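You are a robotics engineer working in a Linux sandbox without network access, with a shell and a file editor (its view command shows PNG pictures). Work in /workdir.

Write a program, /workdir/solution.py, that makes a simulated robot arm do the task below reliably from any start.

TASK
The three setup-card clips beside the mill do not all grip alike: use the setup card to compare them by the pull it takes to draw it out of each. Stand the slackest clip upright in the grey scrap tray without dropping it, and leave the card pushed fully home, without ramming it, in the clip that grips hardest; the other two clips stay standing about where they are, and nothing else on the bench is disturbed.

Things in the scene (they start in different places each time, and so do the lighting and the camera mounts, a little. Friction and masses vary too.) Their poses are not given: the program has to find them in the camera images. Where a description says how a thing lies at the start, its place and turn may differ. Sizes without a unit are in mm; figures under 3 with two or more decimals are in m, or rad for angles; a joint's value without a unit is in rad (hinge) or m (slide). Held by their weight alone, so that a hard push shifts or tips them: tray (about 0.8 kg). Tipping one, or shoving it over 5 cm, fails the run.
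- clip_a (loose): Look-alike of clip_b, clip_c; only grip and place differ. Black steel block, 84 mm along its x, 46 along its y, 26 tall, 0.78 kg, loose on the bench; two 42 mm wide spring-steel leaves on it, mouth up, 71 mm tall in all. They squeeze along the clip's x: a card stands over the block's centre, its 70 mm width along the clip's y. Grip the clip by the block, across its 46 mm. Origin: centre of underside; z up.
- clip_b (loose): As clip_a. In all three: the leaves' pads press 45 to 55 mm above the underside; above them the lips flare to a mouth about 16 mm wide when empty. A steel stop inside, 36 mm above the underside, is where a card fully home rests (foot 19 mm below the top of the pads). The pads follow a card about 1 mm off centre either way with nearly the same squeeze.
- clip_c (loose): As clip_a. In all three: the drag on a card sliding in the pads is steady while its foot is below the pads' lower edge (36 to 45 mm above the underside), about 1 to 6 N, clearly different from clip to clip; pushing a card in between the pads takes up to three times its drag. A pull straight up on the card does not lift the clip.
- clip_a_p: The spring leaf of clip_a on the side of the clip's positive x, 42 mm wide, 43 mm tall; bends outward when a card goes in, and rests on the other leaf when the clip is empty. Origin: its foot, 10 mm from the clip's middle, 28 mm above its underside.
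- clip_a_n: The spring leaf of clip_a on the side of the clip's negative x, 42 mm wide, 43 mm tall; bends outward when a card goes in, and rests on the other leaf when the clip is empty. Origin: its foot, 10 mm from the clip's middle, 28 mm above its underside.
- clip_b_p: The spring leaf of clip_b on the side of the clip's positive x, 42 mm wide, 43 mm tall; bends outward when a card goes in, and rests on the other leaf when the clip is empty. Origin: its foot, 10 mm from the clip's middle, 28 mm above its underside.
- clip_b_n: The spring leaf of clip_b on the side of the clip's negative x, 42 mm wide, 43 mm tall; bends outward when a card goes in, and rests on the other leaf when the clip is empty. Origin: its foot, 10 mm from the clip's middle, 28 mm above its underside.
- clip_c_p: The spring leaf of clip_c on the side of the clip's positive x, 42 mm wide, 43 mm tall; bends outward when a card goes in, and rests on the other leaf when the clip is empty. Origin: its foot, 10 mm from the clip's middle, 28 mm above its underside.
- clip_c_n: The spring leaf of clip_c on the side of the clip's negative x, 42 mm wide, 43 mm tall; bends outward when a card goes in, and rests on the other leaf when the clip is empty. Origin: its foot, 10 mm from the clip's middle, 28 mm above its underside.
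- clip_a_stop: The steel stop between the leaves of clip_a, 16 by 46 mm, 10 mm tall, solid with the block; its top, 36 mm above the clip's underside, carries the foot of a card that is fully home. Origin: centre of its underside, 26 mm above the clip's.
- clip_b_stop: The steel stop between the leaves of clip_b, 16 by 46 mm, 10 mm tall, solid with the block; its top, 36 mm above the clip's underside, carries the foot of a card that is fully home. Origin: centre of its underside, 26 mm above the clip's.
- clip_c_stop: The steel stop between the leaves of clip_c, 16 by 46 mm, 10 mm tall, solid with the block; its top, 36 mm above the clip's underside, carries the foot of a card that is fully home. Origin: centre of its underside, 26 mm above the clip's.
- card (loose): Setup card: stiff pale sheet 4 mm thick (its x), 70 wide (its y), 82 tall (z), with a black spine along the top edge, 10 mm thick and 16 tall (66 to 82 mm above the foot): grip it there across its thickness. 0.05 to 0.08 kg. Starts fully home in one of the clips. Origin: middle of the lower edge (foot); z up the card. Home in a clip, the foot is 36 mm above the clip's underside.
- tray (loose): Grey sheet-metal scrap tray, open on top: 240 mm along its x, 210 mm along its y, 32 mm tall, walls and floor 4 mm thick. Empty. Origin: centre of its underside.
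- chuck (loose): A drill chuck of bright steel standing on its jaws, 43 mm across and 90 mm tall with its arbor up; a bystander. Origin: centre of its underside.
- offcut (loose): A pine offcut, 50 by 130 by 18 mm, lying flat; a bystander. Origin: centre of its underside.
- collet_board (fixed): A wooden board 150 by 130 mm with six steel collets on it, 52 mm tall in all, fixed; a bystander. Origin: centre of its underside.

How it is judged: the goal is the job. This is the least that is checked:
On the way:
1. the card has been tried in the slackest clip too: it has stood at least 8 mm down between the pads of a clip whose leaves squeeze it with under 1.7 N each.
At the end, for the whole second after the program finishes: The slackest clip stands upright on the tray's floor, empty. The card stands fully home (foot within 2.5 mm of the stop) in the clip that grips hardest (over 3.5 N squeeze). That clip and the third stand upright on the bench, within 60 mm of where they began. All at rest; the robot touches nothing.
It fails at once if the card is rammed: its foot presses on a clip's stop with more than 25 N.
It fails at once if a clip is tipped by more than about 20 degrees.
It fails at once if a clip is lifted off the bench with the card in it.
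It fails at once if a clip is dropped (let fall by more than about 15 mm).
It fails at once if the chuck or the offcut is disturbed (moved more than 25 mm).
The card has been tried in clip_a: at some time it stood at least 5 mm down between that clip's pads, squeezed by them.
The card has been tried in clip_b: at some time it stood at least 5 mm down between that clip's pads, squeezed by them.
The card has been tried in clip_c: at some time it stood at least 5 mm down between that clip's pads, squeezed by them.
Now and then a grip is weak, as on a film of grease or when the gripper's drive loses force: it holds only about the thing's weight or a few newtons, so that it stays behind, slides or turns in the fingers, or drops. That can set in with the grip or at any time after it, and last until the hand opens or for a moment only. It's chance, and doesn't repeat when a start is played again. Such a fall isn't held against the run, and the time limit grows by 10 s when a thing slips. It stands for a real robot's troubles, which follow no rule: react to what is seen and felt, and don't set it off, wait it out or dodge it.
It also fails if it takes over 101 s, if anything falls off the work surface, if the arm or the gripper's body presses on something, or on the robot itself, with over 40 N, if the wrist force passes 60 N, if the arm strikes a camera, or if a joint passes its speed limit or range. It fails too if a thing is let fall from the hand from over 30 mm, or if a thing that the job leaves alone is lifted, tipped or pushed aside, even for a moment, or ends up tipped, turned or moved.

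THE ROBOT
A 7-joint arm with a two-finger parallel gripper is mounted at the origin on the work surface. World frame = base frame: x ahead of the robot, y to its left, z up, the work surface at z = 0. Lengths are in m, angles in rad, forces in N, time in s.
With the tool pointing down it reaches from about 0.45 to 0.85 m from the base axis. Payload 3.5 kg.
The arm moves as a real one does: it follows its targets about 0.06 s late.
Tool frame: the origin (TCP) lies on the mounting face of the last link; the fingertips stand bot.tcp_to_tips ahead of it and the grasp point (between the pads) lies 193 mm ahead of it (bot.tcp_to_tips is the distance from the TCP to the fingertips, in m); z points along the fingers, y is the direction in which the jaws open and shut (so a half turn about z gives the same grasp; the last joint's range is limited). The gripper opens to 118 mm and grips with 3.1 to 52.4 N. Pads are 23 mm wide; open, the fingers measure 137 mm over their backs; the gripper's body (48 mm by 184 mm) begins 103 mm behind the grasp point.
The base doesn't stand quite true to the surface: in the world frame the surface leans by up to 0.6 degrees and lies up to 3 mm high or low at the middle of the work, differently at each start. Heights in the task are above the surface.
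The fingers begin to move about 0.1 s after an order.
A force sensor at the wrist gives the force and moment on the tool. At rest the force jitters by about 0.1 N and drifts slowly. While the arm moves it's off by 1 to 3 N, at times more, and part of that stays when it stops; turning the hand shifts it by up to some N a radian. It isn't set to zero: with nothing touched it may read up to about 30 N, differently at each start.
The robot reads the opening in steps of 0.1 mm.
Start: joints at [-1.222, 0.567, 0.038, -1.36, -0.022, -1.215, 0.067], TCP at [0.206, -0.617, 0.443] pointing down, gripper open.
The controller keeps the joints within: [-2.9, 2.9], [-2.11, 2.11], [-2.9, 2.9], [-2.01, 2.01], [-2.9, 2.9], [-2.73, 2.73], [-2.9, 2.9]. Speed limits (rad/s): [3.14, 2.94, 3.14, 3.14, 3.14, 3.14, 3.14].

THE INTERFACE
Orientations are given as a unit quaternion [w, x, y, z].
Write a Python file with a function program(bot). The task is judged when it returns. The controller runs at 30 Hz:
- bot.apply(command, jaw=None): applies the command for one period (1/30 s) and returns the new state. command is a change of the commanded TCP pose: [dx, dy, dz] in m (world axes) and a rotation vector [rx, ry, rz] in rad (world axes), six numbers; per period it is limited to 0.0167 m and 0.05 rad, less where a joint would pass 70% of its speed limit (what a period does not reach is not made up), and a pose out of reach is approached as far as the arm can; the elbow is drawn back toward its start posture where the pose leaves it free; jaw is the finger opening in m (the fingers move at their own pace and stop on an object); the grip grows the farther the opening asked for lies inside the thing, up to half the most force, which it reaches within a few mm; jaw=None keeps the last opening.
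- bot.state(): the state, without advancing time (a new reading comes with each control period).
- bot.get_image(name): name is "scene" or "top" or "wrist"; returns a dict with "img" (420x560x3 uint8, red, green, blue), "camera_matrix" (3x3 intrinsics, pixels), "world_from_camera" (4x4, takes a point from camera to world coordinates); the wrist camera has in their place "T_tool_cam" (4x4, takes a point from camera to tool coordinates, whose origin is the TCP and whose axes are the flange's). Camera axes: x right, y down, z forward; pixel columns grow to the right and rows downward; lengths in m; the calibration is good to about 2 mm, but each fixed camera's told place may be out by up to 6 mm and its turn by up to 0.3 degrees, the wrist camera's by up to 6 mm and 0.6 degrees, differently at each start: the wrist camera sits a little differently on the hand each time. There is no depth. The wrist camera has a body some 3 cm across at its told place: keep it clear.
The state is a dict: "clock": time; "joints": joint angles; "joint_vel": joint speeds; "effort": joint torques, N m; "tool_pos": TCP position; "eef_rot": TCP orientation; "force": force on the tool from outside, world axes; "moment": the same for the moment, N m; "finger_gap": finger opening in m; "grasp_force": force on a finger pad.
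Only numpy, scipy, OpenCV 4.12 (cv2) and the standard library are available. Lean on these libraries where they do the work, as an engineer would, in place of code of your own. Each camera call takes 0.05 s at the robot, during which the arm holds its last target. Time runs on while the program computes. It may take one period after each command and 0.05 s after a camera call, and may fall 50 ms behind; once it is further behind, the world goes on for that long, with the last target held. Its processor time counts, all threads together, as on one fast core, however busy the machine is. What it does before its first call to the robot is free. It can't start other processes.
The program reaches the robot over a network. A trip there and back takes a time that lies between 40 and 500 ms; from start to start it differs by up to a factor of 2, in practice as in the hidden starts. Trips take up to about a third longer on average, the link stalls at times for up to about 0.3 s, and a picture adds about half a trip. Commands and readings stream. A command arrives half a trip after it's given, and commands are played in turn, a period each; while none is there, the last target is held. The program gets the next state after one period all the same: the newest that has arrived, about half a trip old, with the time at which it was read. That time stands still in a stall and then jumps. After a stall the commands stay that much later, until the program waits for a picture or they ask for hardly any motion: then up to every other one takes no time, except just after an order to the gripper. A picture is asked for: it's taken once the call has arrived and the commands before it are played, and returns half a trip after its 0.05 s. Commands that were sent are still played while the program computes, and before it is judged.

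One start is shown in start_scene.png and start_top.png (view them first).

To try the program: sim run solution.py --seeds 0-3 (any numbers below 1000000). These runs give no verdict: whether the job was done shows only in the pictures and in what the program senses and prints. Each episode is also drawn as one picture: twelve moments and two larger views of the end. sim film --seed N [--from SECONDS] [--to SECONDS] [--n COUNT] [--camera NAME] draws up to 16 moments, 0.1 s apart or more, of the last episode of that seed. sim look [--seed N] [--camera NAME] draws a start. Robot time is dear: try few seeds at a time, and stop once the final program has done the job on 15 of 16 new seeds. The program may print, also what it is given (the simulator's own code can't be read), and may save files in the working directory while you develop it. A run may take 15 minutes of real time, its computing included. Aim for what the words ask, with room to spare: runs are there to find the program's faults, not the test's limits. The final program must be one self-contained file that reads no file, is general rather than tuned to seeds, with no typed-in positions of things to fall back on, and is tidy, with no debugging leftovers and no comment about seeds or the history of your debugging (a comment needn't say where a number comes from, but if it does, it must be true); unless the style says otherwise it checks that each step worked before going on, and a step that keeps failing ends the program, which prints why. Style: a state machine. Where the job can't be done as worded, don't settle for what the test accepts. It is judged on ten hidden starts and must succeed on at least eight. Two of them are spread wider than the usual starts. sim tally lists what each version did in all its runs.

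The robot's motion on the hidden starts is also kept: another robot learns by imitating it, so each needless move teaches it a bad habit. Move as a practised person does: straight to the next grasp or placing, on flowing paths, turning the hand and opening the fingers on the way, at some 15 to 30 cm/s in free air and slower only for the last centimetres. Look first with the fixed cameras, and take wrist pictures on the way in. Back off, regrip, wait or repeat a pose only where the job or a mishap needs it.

View /workdir/start_scene.png

View /workdir/start_top.png

```bash
cd /workdir; ls -la; sim --help; sim run --help; sim look --help; sim film --help; nproc; python3 -V
```

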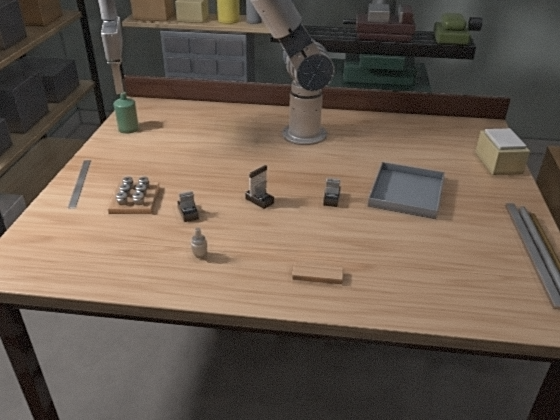

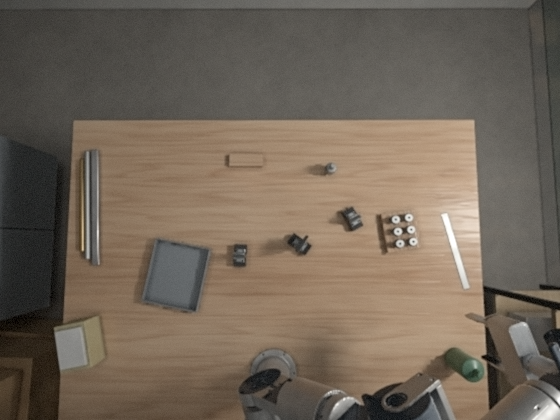

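```text
total 652
drwxr-xr-x  3 agent agent   4096 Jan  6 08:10 .
drwxr-xr-x 23 root  root    4096 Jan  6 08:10 ..
drwxr-xr-x  2 agent agent   4096 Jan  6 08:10 pics
-rw-r--r--  1 agent agent 341331 Jan  1  1970 start_scene.png
-rw-r--r--  1 agent agent 307610 Jan  1  1970 start_top.png
usage: sim [-h] {run,look,film,tally} ...

positional arguments:
  {run,look,film,tally}

options:
  -h, --help            show this help message and exit
usage: sim run [-h] [--seeds SEEDS] [--film] program

positional arguments:
  program

options:
  -h, --help     show this help message and exit
  --seeds SEEDS
  --film
usage: sim look [-h] [--seed SEED] [--camera CAMERA]

options:
  -h, --help       show this help message and exit
  --seed SEED
  --camera CAMERA
usage: sim film [-h] [--seed SEED] [--from START] [--to STOP] [--n N]
                [--camera CAMERA]

options:
  -h, --help       show this help message and exit
  --seed SEED
  --from START
  --to STOP
  --n N
  --camera CAMERA
4
Python 3.13.15
```

```bash
cd /workdir; for s in 0 1 2 3 4 5; do sim look --seed $s; done; sim look --seed 0 --camera wrist; ls -la . pics; python3 -c "import cv2,scipy,numpy;print(cv2.__version__,scipy.__version__,numpy.__version__)"; python3 -c "import matplotlib"
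```

```text
picture: /workdir/pics/look_1.png
picture: /workdir/pics/look_2.png
picture: /workdir/pics/look_3.png
picture: /workdir/pics/look_4.png
picture: /workdir/pics/look_5.png
picture: /workdir/pics/look_6.png
picture: /workdir/pics/look_7.png
.:
total 652
drwxr-xr-x  3 agent agent   4096 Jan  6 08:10 .
drwxr-xr-x 23 root  root    4096 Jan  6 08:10 ..
drwxr-xr-x  2 agent agent   4096 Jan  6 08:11 pics
-rw-r--r--  1 agent agent 341331 Jan  1  1970 start_scene.png
-rw-r--r--  1 agent agent 307610 Jan  1  1970 start_top.png

pics:
total 2312
drwxr-xr-x 2 agent agent   4096 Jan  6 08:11 .
drwxr-xr-x 3 agent agent   4096 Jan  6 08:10 ..
-rw-r--r-- 1 agent agent 334780 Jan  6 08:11 look_1.png
-rw-r--r-- 1 agent agent 357338 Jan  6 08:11 look_2.png
-rw-r--r-- 1 agent agent 341055 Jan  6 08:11 look_3.png
-rw-r--r-- 1 agent agent 343570 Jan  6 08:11 look_4.png
-rw-r--r-- 1 agent agent 335755 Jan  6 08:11 look_5.png
-rw-r--r-- 1 agent agent 351809 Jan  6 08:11 look_6.png
-rw-r--r-- 1 agent agent 284826 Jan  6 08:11 look_7.png
4.12.0 1.16.1 2.3.5
Traceback (most recent call last):
  File "<string>", line 1, in <module>
    import matplotlib
ModuleNotFoundError: No module named 'matplotlib'
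```

```bash
cd /workdir; python3 -c "
import cv2,numpy as np
im=[cv2.imread(f'pics/look_{i}.png') for i in range(1,8)]
print([i.shape for i in im])
cv2.imwrite('m.png',np.vstack([np.hstack(im[:3]),np.hstack(im[3:6])]))"
```

View /workdir/m.png

View /workdir/pics/look_7.png

```text
[(420, 560, 3), (420, 560, 3), (420, 560, 3), (420, 560, 3), (420, 560, 3), (420, 560, 3), (420, 560, 3)]
```

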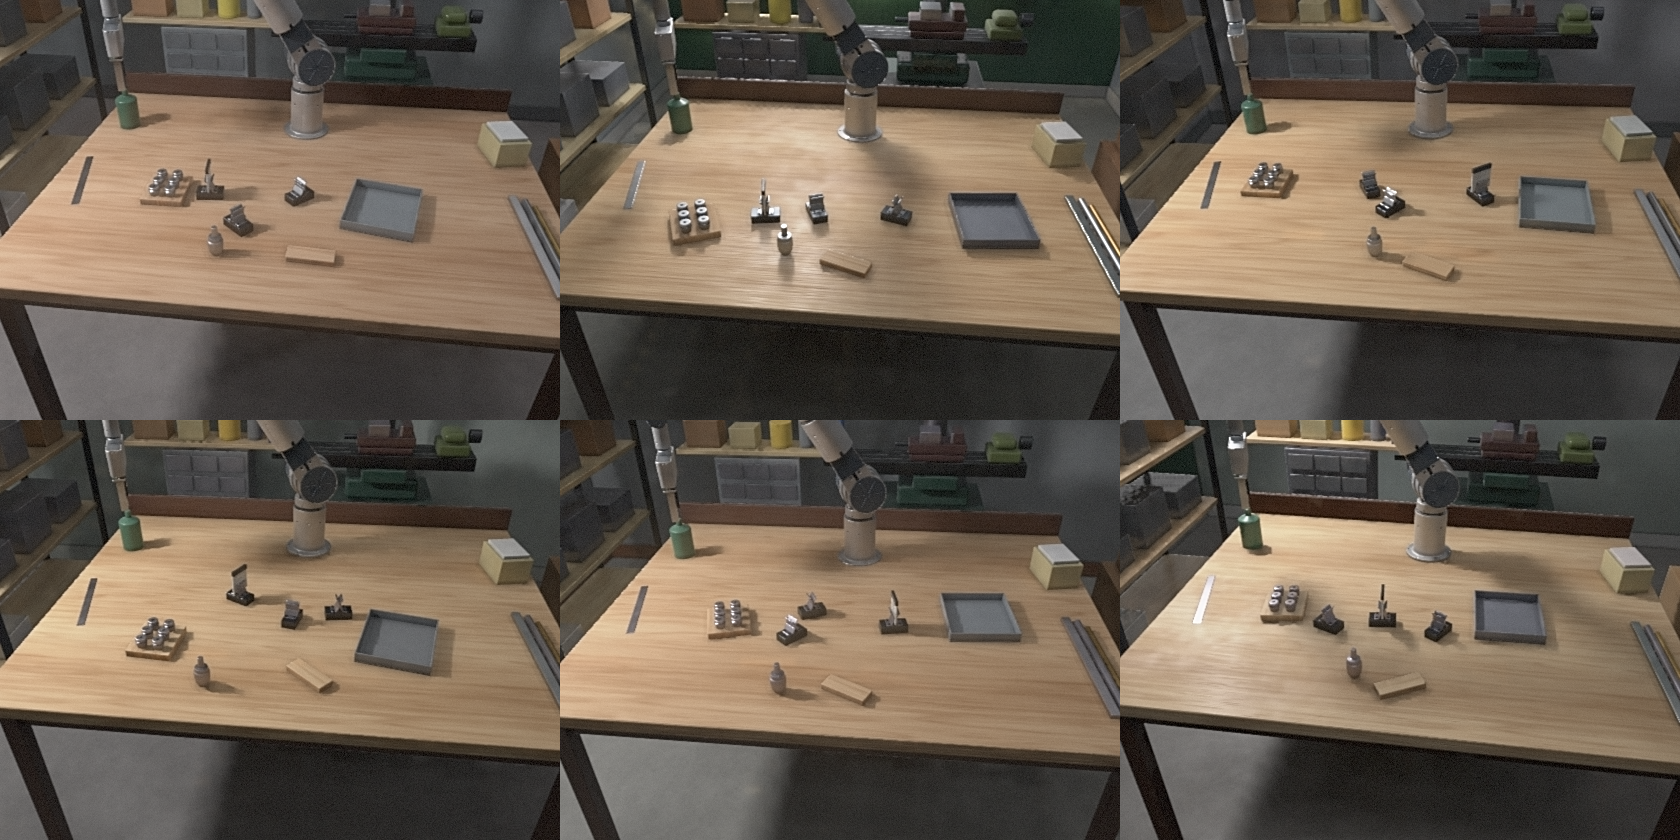

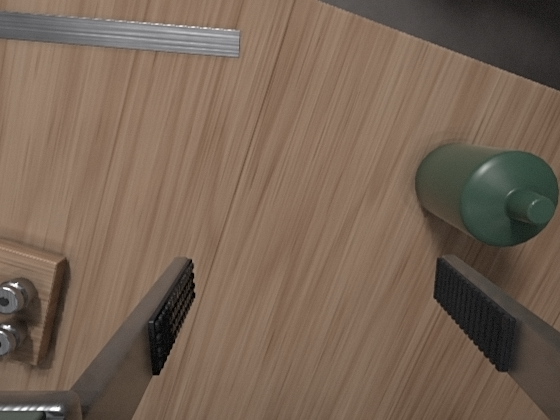

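```bash
cd /workdir; mkdir -p d; cat > probe0.py <<'E'
import numpy as np, pickle, time, os
np.set_printoptions(precision=4,suppress=True,linewidth=150)
def program(bot):
    s=bot.state(); print(s, bot.tcp_to_tips, [a for a in dir(bot) if not a.startswith('_')])
    D={}
    for n in ('top','scene','wrist'):
        D[n]=bot.get_image(n); print(n,{k:v for k,v in D[n].items() if k!='img'}, bot.state()['clock'])
    D['s']=bot.state()
    pickle.dump(D,open('d/p0_%d.pkl'%len(os.listdir('d')),'wb'))
    for i in range(30):
        s=bot.apply([0,0,0.003 if i<10 else 0,0,0,0]); print(round(s['clock'],3),s['tool_pos'],s['force'])
E
sim run probe0.py --seeds 0; ls d
```

```text
seed 0: ran (3.15 s)
  peaks (forces smoothed over 0.04 s; joint_speed as a share of its limit): {'wrist_N': 0.99, 'joint_speed': 0.07}
  printed:
    {'clock': 0.0, 'joints': array([-1.2222,  0.5674,  0.0386, -1.3606, -0.022 , -1.2153,  0.067 ]), 'joint_vel': array([-0.0028, -0.0011, -0.002 ,  0.0002,  0.0013,  0.0045,  0.0006]), 'effort': array([ -0.1279, -39.1946,  -1.6608,  11.8626,  -0.5739,   0.0044,   0.027 ]), 'tool_pos': array([ 0.2056, -0.6166,  0.4423]), 'eef_rot': array([-0.0004,  0.8113, -0.5847, -0.0005]), 'force': array([  5.391 ,  10.265 , -17.1877]), 'moment': array([ 0.3381, -0.0198,  0.0926]), 'grasp_force': 0.0, 'finger_gap': 0.11787199999999999} 0.2045 ['IKError', 'apply', 'get_image', 'state', 'tcp_to_tips']
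    top {'camera_matrix': array([[310.1981,   0.    , 276.8871],
           [  0.    , 310.1981, 213.9833],
           [  0.    ,   0.    ,   1.    ]]), 'world_from_camera': array([[-0.0073, -0.9958,  0.0908,  0.5049],
           [-1.    ,  0.0076,  0.0028, -0.0395],
           [-0.0035, -0.0908, -0.9959,  1.1924],
           [ 0.    ,  0.    ,  0.    ,  1.    ]])} 0.1917
    scene {'camera_matrix': array([[546.5874,   0.    , 281.8677],
           [  0.    , 546.5874, 208.6779],
           [  0.    ,   0.    ,   1.    ]]), 'world_from_camera': array([[-0.1159,  0.5671, -0.8154,  1.8924],
           [ 0.9932,  0.0765, -0.0879,  0.1217],
           [ 0.0125, -0.8201, -0.5721,  0.9634],
           [ 0.    ,  0.    ,  0.    ,  1.    ]])} 0.4417
    wrist {'camera_matrix': array([[396.5788,   0.    , 279.708 ],
           [  0.    , 396.5788, 216.0671],
           [  0.    ,   0.    ,   1.    ]]), 'T_tool_cam': array([[-0.0001, -0.9704, -0.2413,  0.0713],
           [ 1.    , -0.    , -0.0001, -0.0144],
           [ 0.0001, -0.2413,  0.9704,  0.021 ],
           [ 0.    ,  0.    ,  0.    ,  1.    ]])} 0.6917
    0.733 [ 0.2056 -0.6166  0.4423] [  5.3422  10.2755 -17.2461]
    0.767 [ 0.2056 -0.6166  0.4423] [  5.3318  10.2165 -17.2242]
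    0.792 [ 0.2056 -0.6166  0.4423] [  5.4251  10.3045 -17.2161]
    0.825 [ 0.2056 -0.6166  0.4423] [  5.3344  10.2351 -17.2488]
    0.867 [ 0.2056 -0.6166  0.4423] [  5.3971  10.2334 -17.2943]
    0.9 [ 0.2056 -0.6166  0.4423] [  5.5399   9.6349 -17.4305]
    0.925 [ 0.2055 -0.6165  0.4426] [  5.5694   9.9524 -18.9358]
    0.967 [ 0.2054 -0.6163  0.4447] [  4.7408  10.3269 -18.8187]
    1.0 [ 0.2054 -0.6163  0.4477] [  5.3249  10.6521 -18.3609]
    1.033 [ 0.2054 -0.6165  0.4512] [  5.4391  10.7829 -17.0814]
    1.075 [ 0.2054 -0.6165  0.4561] [  5.1061  10.7776 -17.2796]
    1.1 [ 0.2054 -0.6165  0.459 ] [  5.0375  10.2213 -17.5071]
    1.133 [ 0.2057 -0.6164  0.4627] [  5.5162  10.8048 -17.5133]
    1.158 [ 0.2059 -0.6163  0.4654] [  5.3206  10.3006 -17.1039]
    1.2 [ 0.2064 -0.6162  0.4697] [  5.9159  11.0932 -17.1487]
    1.233 [ 0.2065 -0.6162  0.4723] [  5.4822  10.35   -16.3474]
    1.267 [ 0.2066 -0.6162  0.4736] [  5.3711  10.216  -16.2499]
    1.3 [ 0.2065 -0.6162  0.4739] [  5.0426  10.3423 -16.8214]
    1.333 [ 0.2064 -0.6162  0.4738] [  4.9714  10.4593 -17.3672]
    1.358 [ 0.2063 -0.6163  0.4739] [  5.2589  10.5286 -17.0961]
    1.4 [ 0.2061 -0.6164  0.4739] [  5.1996  10.786  -17.5849]
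    1.433 [ 0.2059 -0.6164  0.4739] [  5.2579  10.3626 -17.3705]
    1.475 [ 0.2058 -0.6165  0.4739] [  5.2901  10.5028 -17.3559]
    1.5 [ 0.2057 -0.6165  0.4739] [  5.3168  10.6176 -17.4291]
    1.533 [ 0.2057 -0.6165  0.4739] [  5.2493  10.5653 -17.2813]
    1.567 [ 0.2056 -0.6165  0.4739] [  5.2394  10.4715 -17.3842]
    1.6 [ 0.2056 -0.6165  0.4739] [  5.3074  10.6913 -17.4117]
    1.633 [ 0.2056 -0.6166  0.4739] [  5.3565  10.4568 -17.2299]
    1.658 [ 0.2056 -0.6166  0.4739] [  5.5206  10.5575 -17.3306]
    1.708 [ 0.2055 -0.6166  0.4739] [  5.439   10.5804 -17.3552]
seed 0 drawn, picture: /workdir/pics/film_1_0.png
1 run
p0_0.pkl
```

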